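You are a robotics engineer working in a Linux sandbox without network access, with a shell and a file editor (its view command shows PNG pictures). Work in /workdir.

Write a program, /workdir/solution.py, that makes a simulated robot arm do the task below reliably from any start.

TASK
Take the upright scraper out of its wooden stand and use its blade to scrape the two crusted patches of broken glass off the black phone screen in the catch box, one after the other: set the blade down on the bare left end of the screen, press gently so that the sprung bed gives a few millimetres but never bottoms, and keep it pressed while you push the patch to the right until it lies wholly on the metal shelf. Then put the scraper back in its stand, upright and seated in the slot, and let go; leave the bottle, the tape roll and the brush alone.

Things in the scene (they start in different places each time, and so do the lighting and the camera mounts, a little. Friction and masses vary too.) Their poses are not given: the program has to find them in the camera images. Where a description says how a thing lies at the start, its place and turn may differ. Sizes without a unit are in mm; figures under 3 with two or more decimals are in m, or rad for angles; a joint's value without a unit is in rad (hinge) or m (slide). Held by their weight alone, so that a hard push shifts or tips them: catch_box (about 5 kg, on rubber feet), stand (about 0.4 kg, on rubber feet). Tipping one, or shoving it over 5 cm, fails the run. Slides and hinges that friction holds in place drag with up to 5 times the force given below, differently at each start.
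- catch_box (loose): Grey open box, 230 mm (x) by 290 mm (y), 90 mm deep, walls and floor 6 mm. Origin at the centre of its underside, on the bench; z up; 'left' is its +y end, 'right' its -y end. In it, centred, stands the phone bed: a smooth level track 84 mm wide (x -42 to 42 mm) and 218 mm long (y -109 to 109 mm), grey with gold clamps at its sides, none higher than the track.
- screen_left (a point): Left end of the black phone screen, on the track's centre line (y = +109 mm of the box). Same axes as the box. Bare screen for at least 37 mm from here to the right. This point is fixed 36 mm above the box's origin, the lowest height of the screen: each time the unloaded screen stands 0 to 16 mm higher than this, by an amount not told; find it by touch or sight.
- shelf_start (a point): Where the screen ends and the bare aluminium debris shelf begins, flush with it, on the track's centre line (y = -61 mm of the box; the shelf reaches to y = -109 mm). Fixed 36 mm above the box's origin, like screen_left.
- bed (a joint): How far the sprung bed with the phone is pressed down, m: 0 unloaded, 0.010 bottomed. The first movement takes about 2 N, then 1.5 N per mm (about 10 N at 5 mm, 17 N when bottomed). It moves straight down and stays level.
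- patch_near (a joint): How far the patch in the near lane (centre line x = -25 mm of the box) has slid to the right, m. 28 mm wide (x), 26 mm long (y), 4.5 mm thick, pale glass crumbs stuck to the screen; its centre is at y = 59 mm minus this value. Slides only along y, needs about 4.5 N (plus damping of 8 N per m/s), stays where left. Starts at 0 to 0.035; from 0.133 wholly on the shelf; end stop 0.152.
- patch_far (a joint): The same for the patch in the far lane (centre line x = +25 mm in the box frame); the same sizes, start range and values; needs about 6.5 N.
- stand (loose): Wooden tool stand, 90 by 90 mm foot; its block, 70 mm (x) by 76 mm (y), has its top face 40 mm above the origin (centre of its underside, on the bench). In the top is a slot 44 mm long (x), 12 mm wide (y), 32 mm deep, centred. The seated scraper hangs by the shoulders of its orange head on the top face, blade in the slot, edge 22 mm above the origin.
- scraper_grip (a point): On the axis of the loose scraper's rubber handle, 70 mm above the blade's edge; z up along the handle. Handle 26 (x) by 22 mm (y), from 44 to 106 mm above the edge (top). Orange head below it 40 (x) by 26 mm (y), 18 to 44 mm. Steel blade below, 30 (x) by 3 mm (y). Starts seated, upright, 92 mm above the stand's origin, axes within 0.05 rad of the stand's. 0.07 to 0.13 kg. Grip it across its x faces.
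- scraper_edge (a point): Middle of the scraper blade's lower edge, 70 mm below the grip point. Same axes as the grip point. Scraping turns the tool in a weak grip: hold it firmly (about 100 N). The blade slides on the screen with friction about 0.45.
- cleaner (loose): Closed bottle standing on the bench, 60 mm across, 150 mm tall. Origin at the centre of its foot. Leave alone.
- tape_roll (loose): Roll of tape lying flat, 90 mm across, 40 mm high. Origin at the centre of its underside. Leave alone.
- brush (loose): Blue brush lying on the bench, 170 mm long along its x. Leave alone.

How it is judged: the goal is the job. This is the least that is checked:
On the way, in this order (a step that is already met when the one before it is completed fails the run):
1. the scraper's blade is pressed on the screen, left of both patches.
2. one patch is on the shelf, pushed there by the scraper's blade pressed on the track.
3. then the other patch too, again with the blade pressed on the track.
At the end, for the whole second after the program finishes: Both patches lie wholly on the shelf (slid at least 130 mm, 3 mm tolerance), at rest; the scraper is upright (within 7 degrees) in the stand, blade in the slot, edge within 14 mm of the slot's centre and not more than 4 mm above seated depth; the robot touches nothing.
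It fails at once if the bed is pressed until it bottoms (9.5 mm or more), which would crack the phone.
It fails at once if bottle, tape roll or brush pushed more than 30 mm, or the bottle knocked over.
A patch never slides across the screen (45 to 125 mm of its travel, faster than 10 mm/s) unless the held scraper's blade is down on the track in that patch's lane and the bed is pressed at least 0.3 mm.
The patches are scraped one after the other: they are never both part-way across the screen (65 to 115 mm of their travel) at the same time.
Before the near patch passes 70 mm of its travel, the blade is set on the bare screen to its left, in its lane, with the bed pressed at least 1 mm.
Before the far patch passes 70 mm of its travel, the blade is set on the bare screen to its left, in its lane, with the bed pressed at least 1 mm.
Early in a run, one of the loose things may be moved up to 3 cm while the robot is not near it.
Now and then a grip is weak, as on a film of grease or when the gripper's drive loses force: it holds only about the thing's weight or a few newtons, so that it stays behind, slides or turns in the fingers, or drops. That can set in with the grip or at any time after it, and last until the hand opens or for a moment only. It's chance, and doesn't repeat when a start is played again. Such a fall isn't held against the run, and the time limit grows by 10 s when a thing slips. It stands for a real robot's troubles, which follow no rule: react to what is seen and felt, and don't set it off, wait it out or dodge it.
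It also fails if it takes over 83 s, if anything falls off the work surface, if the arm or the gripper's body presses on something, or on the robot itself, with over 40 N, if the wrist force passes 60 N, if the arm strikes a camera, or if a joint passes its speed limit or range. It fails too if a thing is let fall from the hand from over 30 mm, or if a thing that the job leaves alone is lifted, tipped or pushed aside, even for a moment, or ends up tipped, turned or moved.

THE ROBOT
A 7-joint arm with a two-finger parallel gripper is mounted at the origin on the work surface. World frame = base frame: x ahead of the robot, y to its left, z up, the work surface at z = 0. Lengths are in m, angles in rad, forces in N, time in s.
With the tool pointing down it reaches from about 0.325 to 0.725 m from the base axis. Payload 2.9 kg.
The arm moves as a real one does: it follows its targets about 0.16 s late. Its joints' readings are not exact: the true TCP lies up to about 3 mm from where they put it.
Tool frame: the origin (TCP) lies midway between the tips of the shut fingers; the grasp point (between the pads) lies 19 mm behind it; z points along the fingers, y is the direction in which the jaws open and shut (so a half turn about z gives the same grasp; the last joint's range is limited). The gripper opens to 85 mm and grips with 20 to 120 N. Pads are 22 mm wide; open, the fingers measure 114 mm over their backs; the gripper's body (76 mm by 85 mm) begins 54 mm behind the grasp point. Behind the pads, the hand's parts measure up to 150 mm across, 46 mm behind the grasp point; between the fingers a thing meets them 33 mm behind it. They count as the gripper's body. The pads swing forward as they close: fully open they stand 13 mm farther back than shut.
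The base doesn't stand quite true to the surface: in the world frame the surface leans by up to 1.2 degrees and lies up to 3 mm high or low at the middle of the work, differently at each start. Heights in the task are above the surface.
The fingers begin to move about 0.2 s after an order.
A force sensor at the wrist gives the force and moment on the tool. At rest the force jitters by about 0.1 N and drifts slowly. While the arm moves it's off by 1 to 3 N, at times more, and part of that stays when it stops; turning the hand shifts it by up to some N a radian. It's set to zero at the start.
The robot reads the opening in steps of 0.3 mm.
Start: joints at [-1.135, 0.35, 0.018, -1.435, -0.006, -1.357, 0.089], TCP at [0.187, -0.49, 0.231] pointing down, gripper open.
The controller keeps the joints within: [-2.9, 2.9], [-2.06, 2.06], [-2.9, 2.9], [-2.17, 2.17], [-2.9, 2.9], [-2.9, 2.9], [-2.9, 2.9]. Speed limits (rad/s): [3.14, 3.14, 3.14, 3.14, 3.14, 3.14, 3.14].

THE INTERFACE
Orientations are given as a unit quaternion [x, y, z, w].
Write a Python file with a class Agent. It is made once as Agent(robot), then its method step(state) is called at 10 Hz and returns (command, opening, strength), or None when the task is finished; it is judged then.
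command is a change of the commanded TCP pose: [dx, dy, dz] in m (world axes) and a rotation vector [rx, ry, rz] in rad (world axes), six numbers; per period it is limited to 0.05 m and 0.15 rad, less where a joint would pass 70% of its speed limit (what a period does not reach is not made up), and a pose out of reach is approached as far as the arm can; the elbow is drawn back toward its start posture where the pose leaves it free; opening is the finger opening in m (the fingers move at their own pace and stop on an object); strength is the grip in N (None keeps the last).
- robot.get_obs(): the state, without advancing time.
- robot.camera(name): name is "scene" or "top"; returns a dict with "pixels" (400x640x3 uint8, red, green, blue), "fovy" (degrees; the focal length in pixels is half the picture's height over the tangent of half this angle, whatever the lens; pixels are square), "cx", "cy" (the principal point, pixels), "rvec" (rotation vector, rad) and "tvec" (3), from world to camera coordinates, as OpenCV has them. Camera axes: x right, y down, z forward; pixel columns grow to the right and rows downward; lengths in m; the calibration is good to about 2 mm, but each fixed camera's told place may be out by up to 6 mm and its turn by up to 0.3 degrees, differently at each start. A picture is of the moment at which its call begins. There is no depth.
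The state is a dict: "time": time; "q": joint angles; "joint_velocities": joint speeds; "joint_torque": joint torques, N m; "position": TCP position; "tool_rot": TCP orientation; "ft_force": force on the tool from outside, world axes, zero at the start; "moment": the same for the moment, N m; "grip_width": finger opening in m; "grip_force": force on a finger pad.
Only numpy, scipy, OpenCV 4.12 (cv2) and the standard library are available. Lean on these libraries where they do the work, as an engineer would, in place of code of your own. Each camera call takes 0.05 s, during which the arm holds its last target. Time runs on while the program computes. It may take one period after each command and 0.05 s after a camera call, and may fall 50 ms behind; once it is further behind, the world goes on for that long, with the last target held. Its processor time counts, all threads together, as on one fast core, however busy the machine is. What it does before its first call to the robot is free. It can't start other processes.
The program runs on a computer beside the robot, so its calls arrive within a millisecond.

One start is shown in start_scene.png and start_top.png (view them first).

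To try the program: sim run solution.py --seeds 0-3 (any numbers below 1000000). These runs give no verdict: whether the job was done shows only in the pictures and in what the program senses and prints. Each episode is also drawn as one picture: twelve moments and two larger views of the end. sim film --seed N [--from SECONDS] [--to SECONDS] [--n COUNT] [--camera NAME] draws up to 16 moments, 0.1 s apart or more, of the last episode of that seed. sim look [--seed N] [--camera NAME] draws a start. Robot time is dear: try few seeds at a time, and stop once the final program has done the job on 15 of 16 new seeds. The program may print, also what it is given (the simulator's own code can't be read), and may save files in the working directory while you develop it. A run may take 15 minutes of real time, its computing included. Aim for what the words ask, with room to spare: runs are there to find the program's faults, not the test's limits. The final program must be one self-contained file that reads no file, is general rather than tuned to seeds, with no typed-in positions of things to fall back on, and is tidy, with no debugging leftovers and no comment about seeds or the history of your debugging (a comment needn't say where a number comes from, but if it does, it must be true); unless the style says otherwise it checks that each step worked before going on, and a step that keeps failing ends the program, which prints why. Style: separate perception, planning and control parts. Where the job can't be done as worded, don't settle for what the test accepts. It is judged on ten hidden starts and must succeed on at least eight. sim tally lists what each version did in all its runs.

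View /workdir/start_scene.png

View /workdir/start_top.png

```bash
cd /workdir; ls -la; sim --help; sim run --help; sim look --help; sim film --help; nproc; python3 -c "import cv2,scipy,sys;print(cv2.__version__,scipy.__version__,sys.version)"
```

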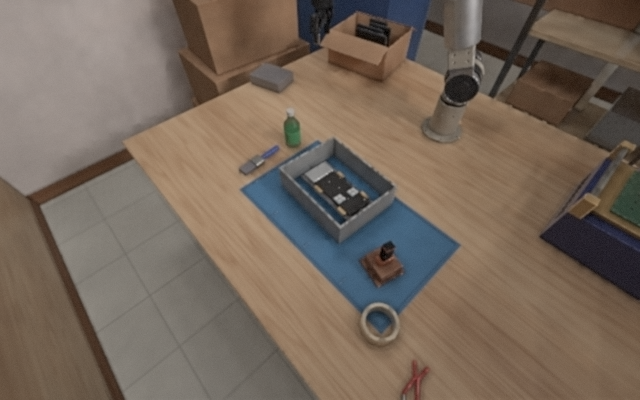

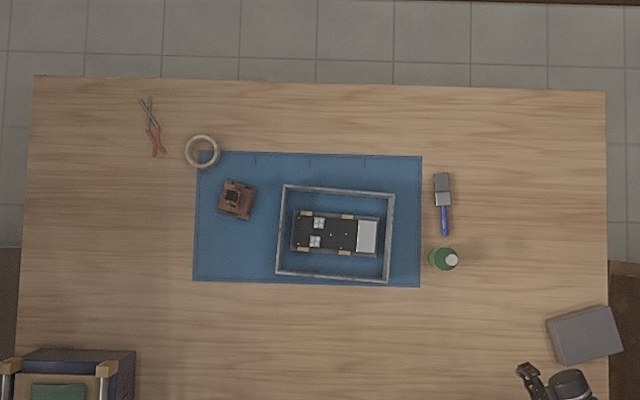

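```text
total 656
drwxr-xr-x  3 agent agent   4096 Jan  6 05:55 .
drwxr-xr-x 23 root  root    4096 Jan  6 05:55 ..
drwxr-xr-x  2 agent agent   4096 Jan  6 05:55 pics
-rw-r--r--  1 agent agent 325024 Jan  1  1970 start_scene.png
-rw-r--r--  1 agent agent 329040 Jan  1  1970 start_top.png
usage: sim [-h] {run,look,film,tally} ...

positional arguments:
  {run,look,film,tally}

options:
  -h, --help            show this help message and exit
usage: sim run [-h] [--seeds SEEDS] [--film] program

positional arguments:
  program

options:
  -h, --help     show this help message and exit
  --seeds SEEDS
  --film
usage: sim look [-h] [--seed SEED] [--camera CAMERA]

options:
  -h, --help       show this help message and exit
  --seed SEED
  --camera CAMERA
usage: sim film [-h] [--seed SEED] [--from START] [--to STOP] [--n N]
                [--camera CAMERA]

options:
  -h, --help       show this help message and exit
  --seed SEED
  --from START
  --to STOP
  --n N
  --camera CAMERA
4
4.12.0 1.16.1 3.13.15 (main, Aug  5 2026, 12:25:43) [GCC 15.3.0]
```

```bash
cd /workdir; mkdir -p data; cat > grab.py <<'E'
import numpy as np, pickle, time, os
class Agent:
    def __init__(s, robot):
        s.r=robot
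    def step(s, st):
        d={n:[s.r.camera(n) for _ in range(3)] for n in ('top','scene')}
        d['st']=st
        i=0
        while os.path.exists(f'/workdir/data/g{i}.pkl'): i+=1
        pickle.dump(d,open(f'/workdir/data/g{i}.pkl','wb'))
        print(i,{n:{k:v for k,v in d[n][0].items() if k!='pixels'} for n in ('top','scene')})
        if i==0: print(st)
        return None
E
sim run grab.py --seeds 0-3; ls data pics
```

```text
seed 0: ran (1.6 s)
  peaks (forces smoothed over 0.04 s; joint_speed as a share of its limit): {'wrist_N': 0.15, 'joint_speed': 0.0}
  printed:
    1 {'top': {'fovy': 40.49899883147167, 'cx': 315.8293907685073, 'cy': 199.0866813668017, 'rvec': array([ 2.17378721, -2.19056142,  0.06416985]), 'tvec': array([-0.0183011 ,  0.62622117,  1.44222444])}, 'scene': {'fovy': 67.82459018935111, 'cx': 318.27129594250994, 'cy': 199.7744283208047, 'rvec': array([ 1.05077361,  2.56539616, -0.82222226]), 'tvec': array([ 0.43543782, -0.29260907,  1.20218576])}}
seed 1: ran (1.6 s)
  peaks (forces smoothed over 0.04 s; joint_speed as a share of its limit): {'wrist_N': 0.27, 'joint_speed': 0.0}
  printed:
    2 {'top': {'fovy': 40.49899883147167, 'cx': 315.8293907685073, 'cy': 199.0866813668017, 'rvec': array([ 2.16824267, -2.21256903,  0.06455834]), 'tvec': array([0.00540428, 0.62211526, 1.46660405])}, 'scene': {'fovy': 67.82459018935111, 'cx': 318.27129594250994, 'cy': 199.7744283208047, 'rvec': array([ 1.10083438,  2.51340135, -0.83786344]), 'tvec': array([ 0.40906377, -0.31454944,  1.18145707])}}
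seed 2: ran (1.6 s)
  peaks (forces smoothed over 0.04 s; joint_speed as a share of its limit): {'wrist_N': 0.85, 'joint_speed': 0.0}
  printed:
    0 {'top': {'fovy': 40.49899883147167, 'cx': 315.8293907685073, 'cy': 199.0866813668017, 'rvec': array([ 2.20149315, -2.16904362,  0.09174034]), 'tvec': array([-0.03189602,  0.62845114,  1.46005878])}, 'scene': {'fovy': 67.82459018935111, 'cx': 318.27129594250994, 'cy': 199.7744283208047, 'rvec': array([ 1.07207208,  2.55914346, -0.85605003]), 'tvec': array([ 0.45414645, -0.30330104,  1.19747682])}}
    {'time': 0.0, 'q': array([-1.13083638,  0.35482815,  0.02241802, -1.44133302, -0.00625944,
           -1.35726543,  0.0908808 ]), 'joint_velocities': array([-3.07493313e-03, -9.78984549e-04, -1.39585933e-03, -1.00815885e-03,
            8.63074079e-04,  1.49923791e-05,  2.41051923e-04]), 'joint_torque': array([-2.80019818e-01, -2.29066692e+01, -1.22726597e+00,  1.22155700e+01,
           -2.01844376e+00,  3.06704477e-02, -2.60223358e-03]), 'position': array([ 0.19038004, -0.48673413,  0.22591902]), 'tool_rot': array([ 0.8255294 , -0.56432793, -0.00471802, -0.00359723]), 'ft_force': array([0., 0., 0.]), 'moment': array([ 0.00130186,  0.00679189, -0.00369912]), 'grip_force': 0.0, 'grip_width': 0.085536}
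seed 3: ran (1.6 s)
  peaks (forces smoothed over 0.04 s; joint_speed as a share of its limit): {'wrist_N': 0.36, 'joint_speed': 0.0}
  printed:
    3 {'top': {'fovy': 40.49899883147167, 'cx': 315.8293907685073, 'cy': 199.0866813668017, 'rvec': array([ 2.20575791, -2.15518774,  0.06071666]), 'tvec': array([-0.012083  ,  0.60378364,  1.46415557])}, 'scene': {'fovy': 67.82459018935111, 'cx': 318.27129594250994, 'cy': 199.7744283208047, 'rvec': array([ 1.09531966,  2.56698692, -0.83921651]), 'tvec': array([ 0.44762442, -0.31527078,  1.1845928 ])}}
4 run
data:
g0.pkl
g1.pkl
g2.pkl
g3.pkl

pics:
```

```bash
cd /workdir; cat > v.py <<'E'
import pickle,cv2,numpy as np
def proj(c,P):
    f=200/np.tan(np.radians(c['fovy'])/2);R=cv2.Rodrigues(c['rvec'])[0]
    p=np.asarray(P)@R.T+c['tvec'];return p[...,:2]/p[...,2:]*f+[c['cx'],c['cy']]
for n in('top','scene'):
  rows=[];full=[]
  for i in range(4):
    d=pickle.load(open(f'data/g{i}.pkl','rb'));c=d[n][0]
    R=cv2.Rodrigues(c['rvec'])[0];print(n,-R.T@c['tvec'], np.std(d[n][0]['pixels'].astype(float)-d[n][1]['pixels'])/1.41)
    im=np.mean([x['pixels'] for x in d[n]],0).astype(np.uint8)[...,::-1]
    full.append(im)
    cr=im[140:300,180:430] if n=='top' else im[130:310,240:450]
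    rows.append(cv2.resize(cr,None,fx=4,fy=4,interpolation=cv2.INTER_CUBIC))
  cv2.imwrite(f'pics/{n}.png',np.vstack([np.hstack(rows[:2]),np.hstack(rows[2:])]))
  cv2.imwrite(f'pics/{n}f.png',np.vstack([np.hstack(full[:2]),np.hstack(full[2:])]))
E
python3 v.py
```

View /workdir/pics/top.png

View /workdir/pics/scene.png

View /workdir/pics/topf.png

```text
top [ 0.51442891 -0.01332089  1.50430226] 2.485781174353505
top [ 0.52631349 -0.03645861  1.48127111] 2.32648222108575
top [ 0.53315466 -0.0077505   1.50122287] 2.438336387613739
top [ 0.50289542 -0.01789837  1.50174168] 2.5135399890239087
scene [0.99856109 0.35617283 0.77987687] 1.7008696531342393
scene [0.98227269 0.35197106 0.79481664] 1.6151489194527544
scene [0.99713585 0.34019917 0.74303429] 1.6892208590625581
scene [0.98506576 0.3470305  0.78245681] 1.74006133956248
```

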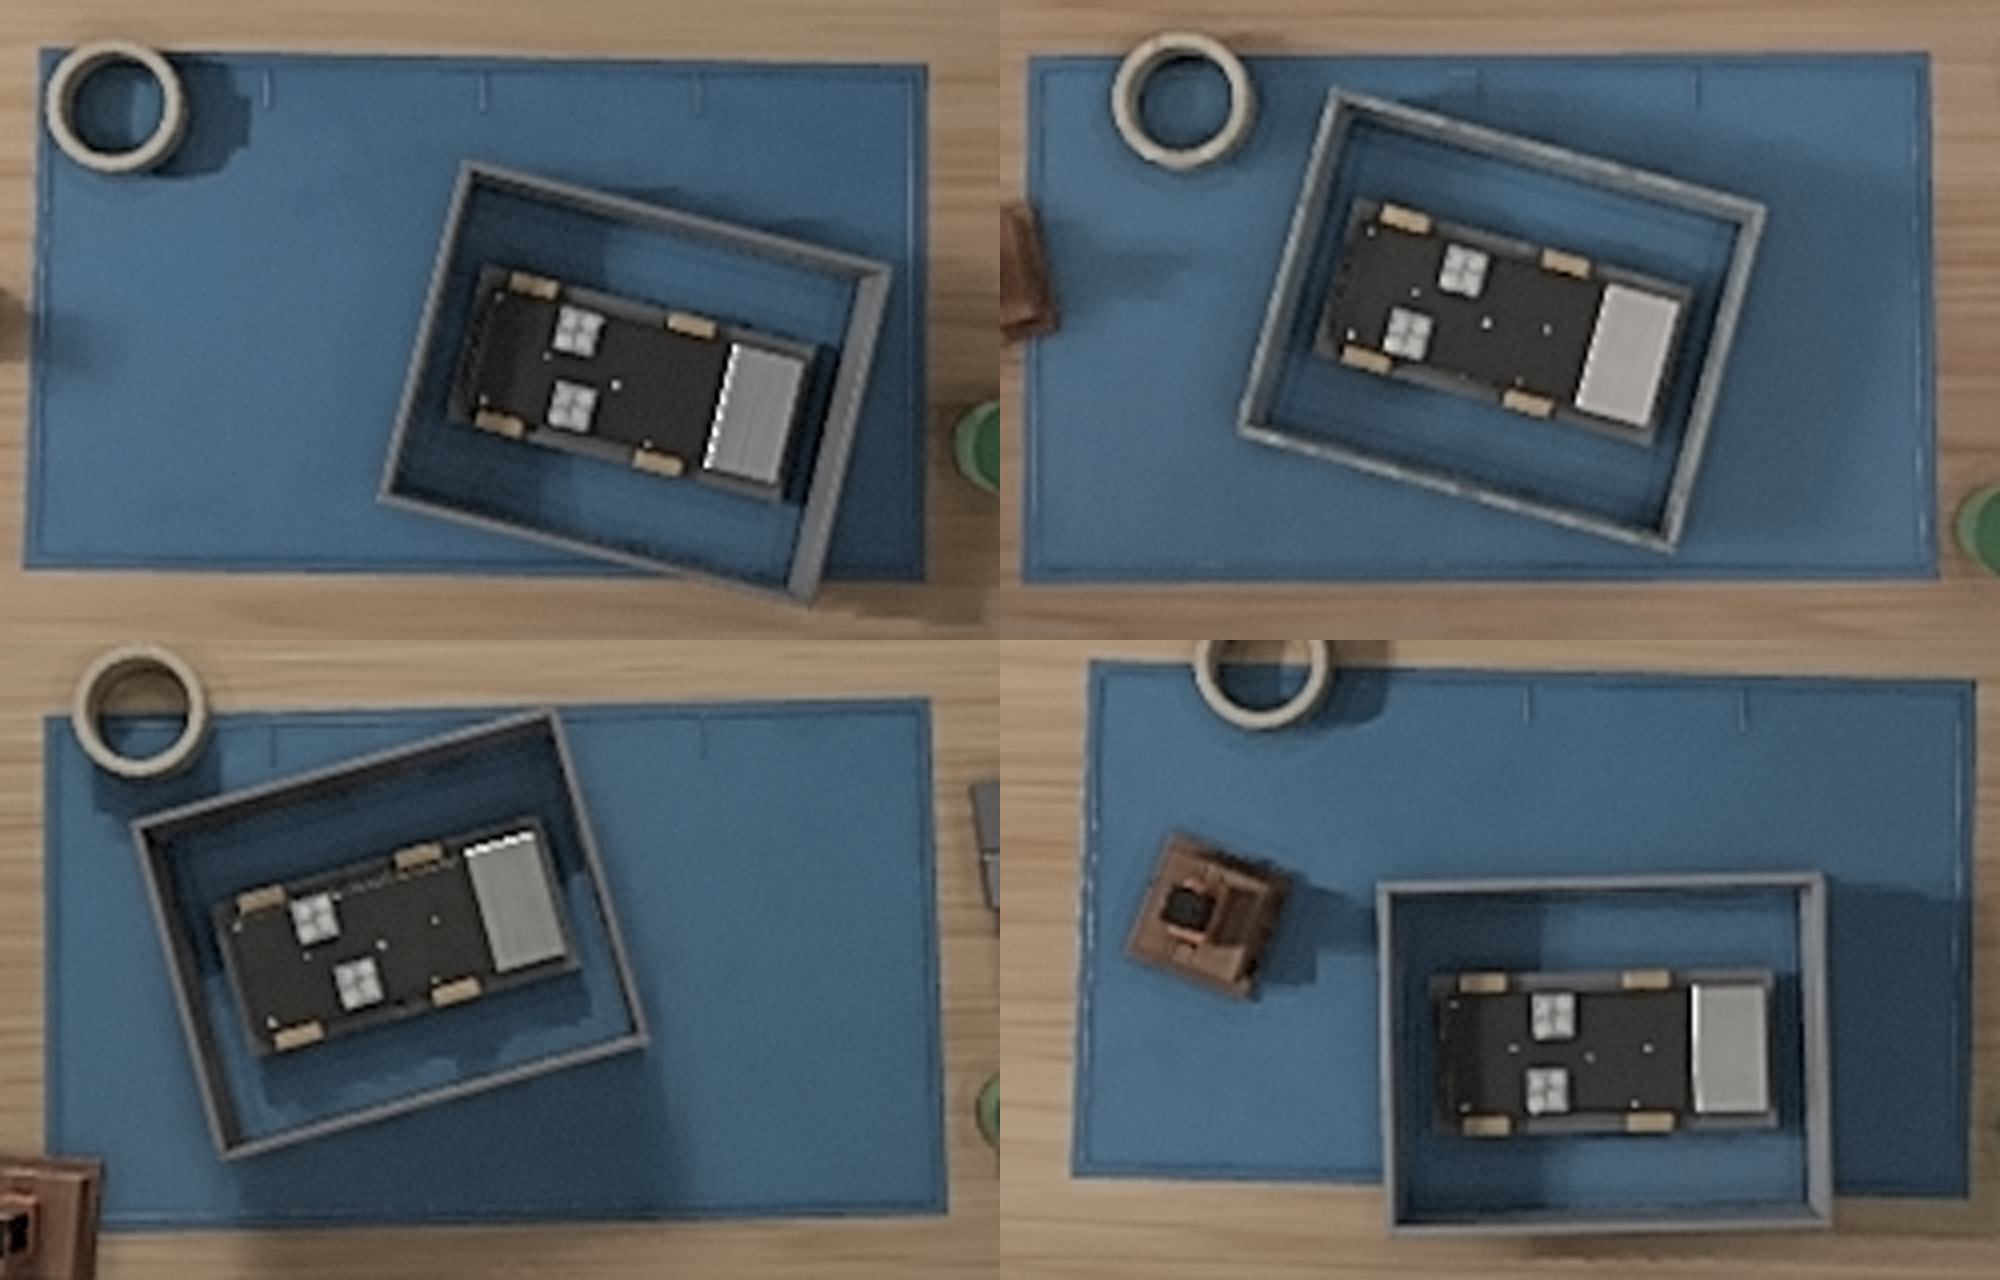

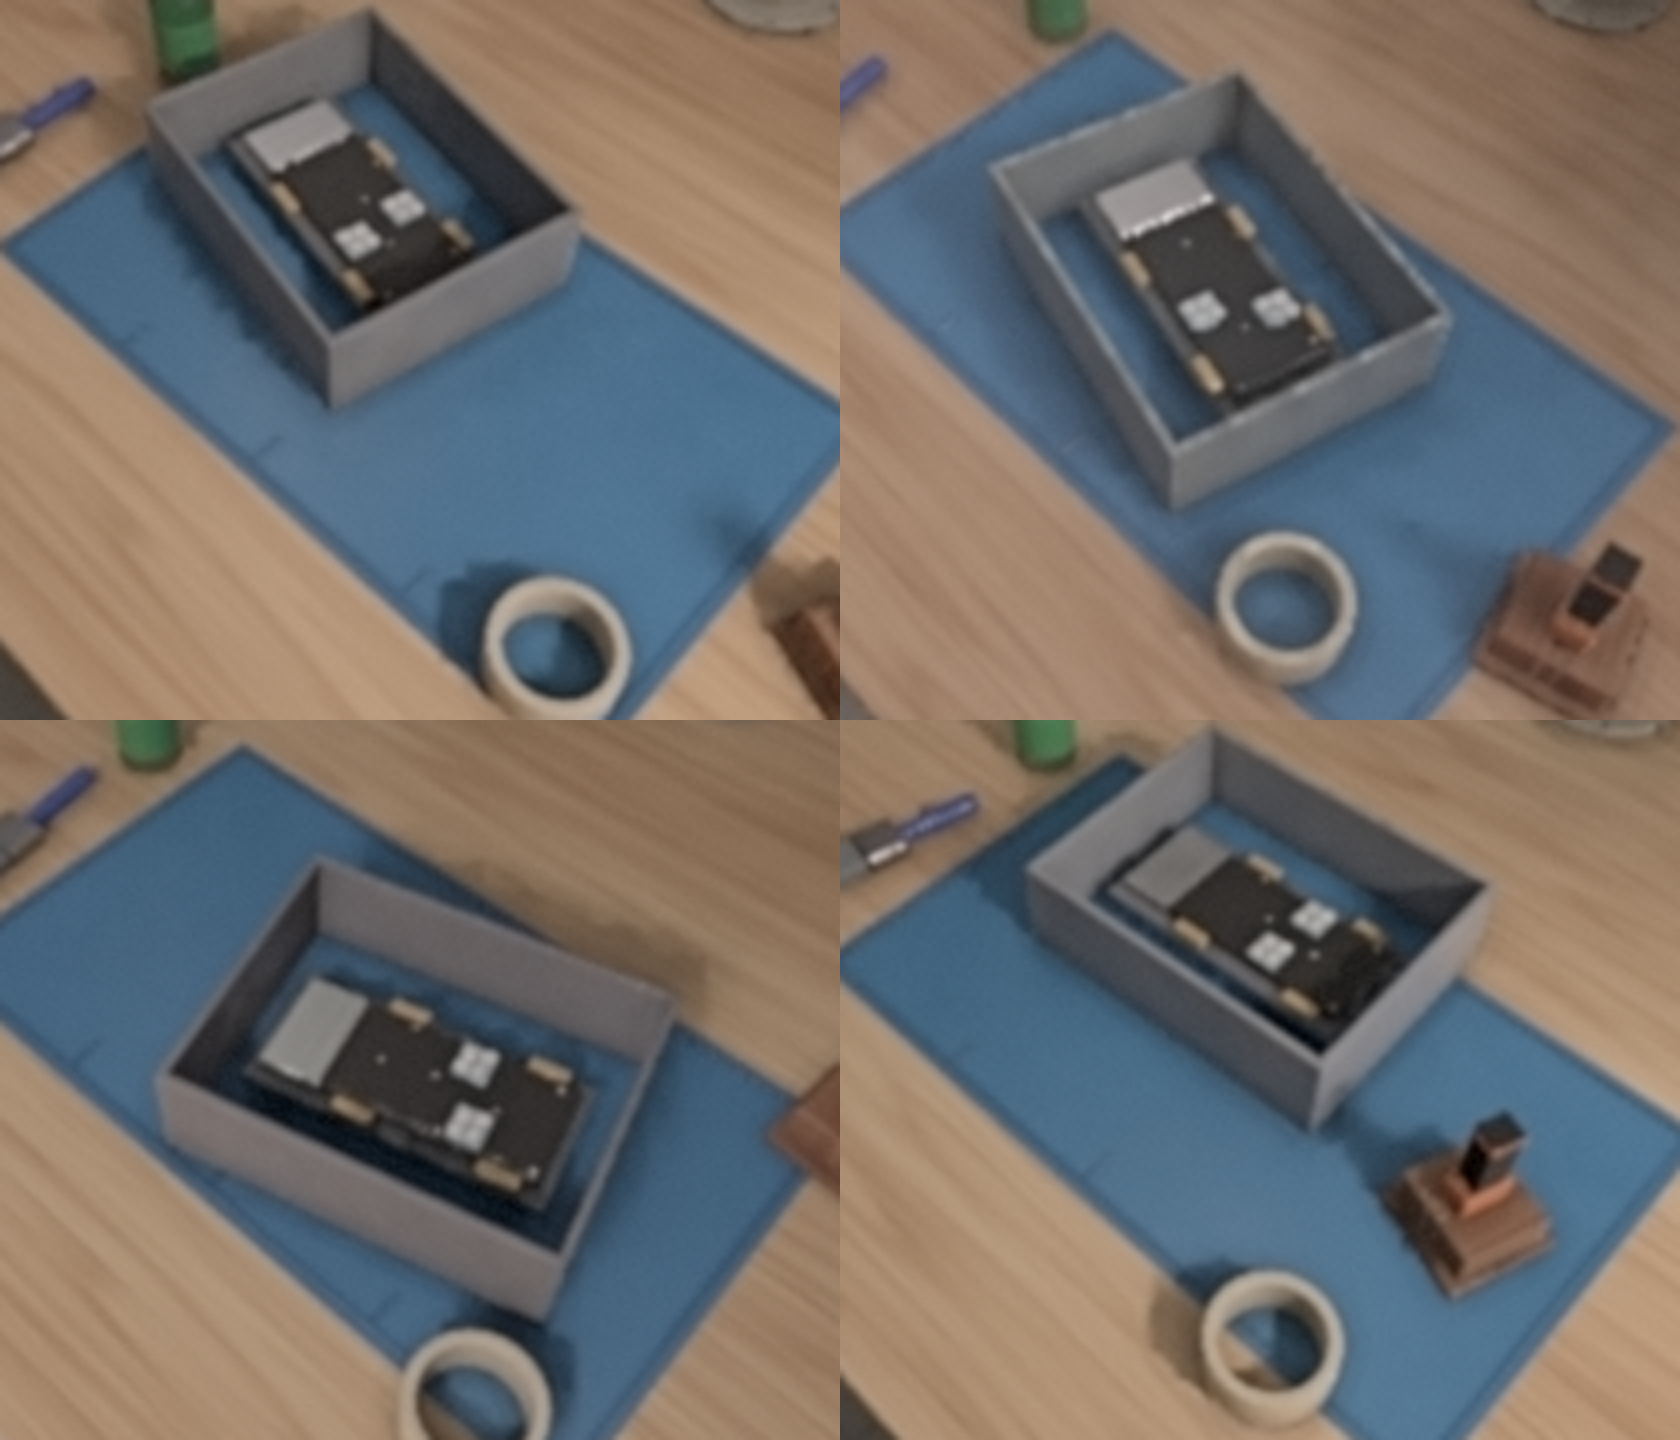

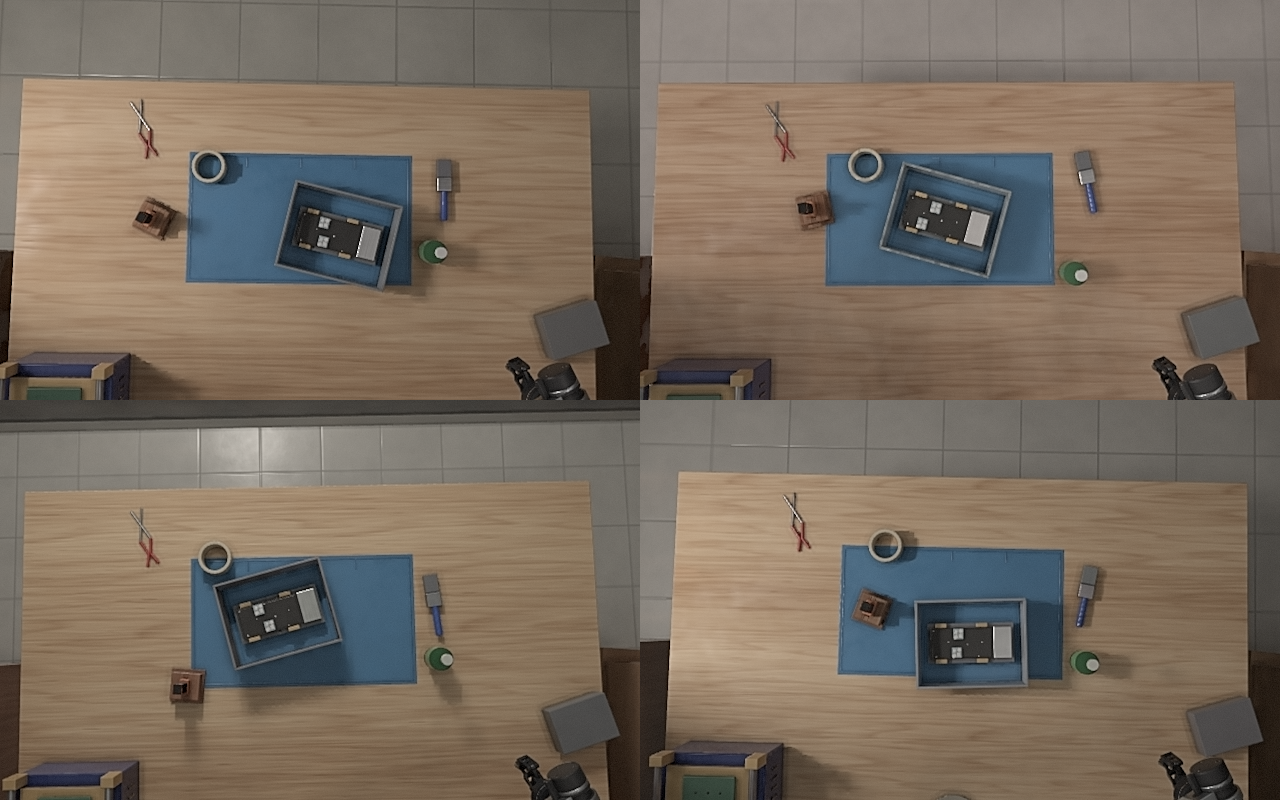

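```bash
cd /workdir; sim run grab.py --seeds 4-15 >/dev/null; cat > v2.py <<'E'
import pickle,cv2,numpy as np
def proj(c,P):
    f=200/np.tan(np.radians(c['fovy'])/2);R=cv2.Rodrigues(c['rvec'])[0]
    p=np.asarray(P)@R.T+c['tvec'];return p[...,:2]/p[...,2:]*f+[c['cx'],c['cy']]
T=[];Z=[]
for i in range(16):
    d=pickle.load(open(f'data/g{i}.pkl','rb'))
    im={n:np.mean([x['pixels'] for x in d[n]],0).astype(np.uint8)[...,::-1] for n in('top','scene')}
    T.append(im['top'][110:330,110:490])
    g=cv2.blur(im['top'].astype(np.float32),(11,11));s=(g[...,2]-g[...,1])/(g[...,2]+20);s[:170]=0;s[320:]=0;s[:,300:]=0;s[:,:100]=0
    v,u=np.unravel_index(s.argmax(),s.shape)
    c=d['top'][0];R=cv2.Rodrigues(c['rvec'])[0];f=200/np.tan(np.radians(c['fovy'])/2);o=-R.T@c['tvec'];r=R.T@[(u-c['cx'])/f,(v-c['cy'])/f,1];P=o+r*(0.05-o[2])/r[2]
    print(P)
    u2,v2=proj(d['scene'][0],P).astype(int)
    Z.append(np.hstack([cv2.resize(cv2.getRectSubPix(im[n],(64,64),(float(a),float(b))),None,fx=4,fy=4,interpolation=cv2.INTER_CUBIC) for n,a,b in(('top',u,v),('scene',u2,v2))]))
g=lambda L:np.vstack([np.hstack(L[i:i+4]) for i in range(0,16,4)])
cv2.imwrite('pics/a.png',g(T));cv2.imwrite('pics/b.png',g(Z))
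E
python3 v2.py
```

View /workdir/pics/a.png

View /workdir/pics/b.png

```text
[0.56681301 0.41268533 0.05      ]
[0.60339452 0.34734279 0.05      ]
[0.39579857 0.33706133 0.05      ]
[0.57564583 0.21811621 0.05      ]
[0.43563671 0.21286237 0.05      ]
[0.35293567 0.29673407 0.05      ]
[0.53981905 0.23707784 0.05      ]
[0.49473559 0.30087445 0.05      ]
[0.45678658 0.24892587 0.05      ]
[0.52740192 0.41380894 0.05      ]
[0.41334178 0.23674258 0.05      ]
[0.4722322 0.2023523 0.05     ]
[0.53264332 0.35103015 0.05      ]
[0.47100906 0.24888905 0.05      ]
[0.49962504 0.40424816 0.05      ]
[0.48001498 0.37556009 0.05      ]
```

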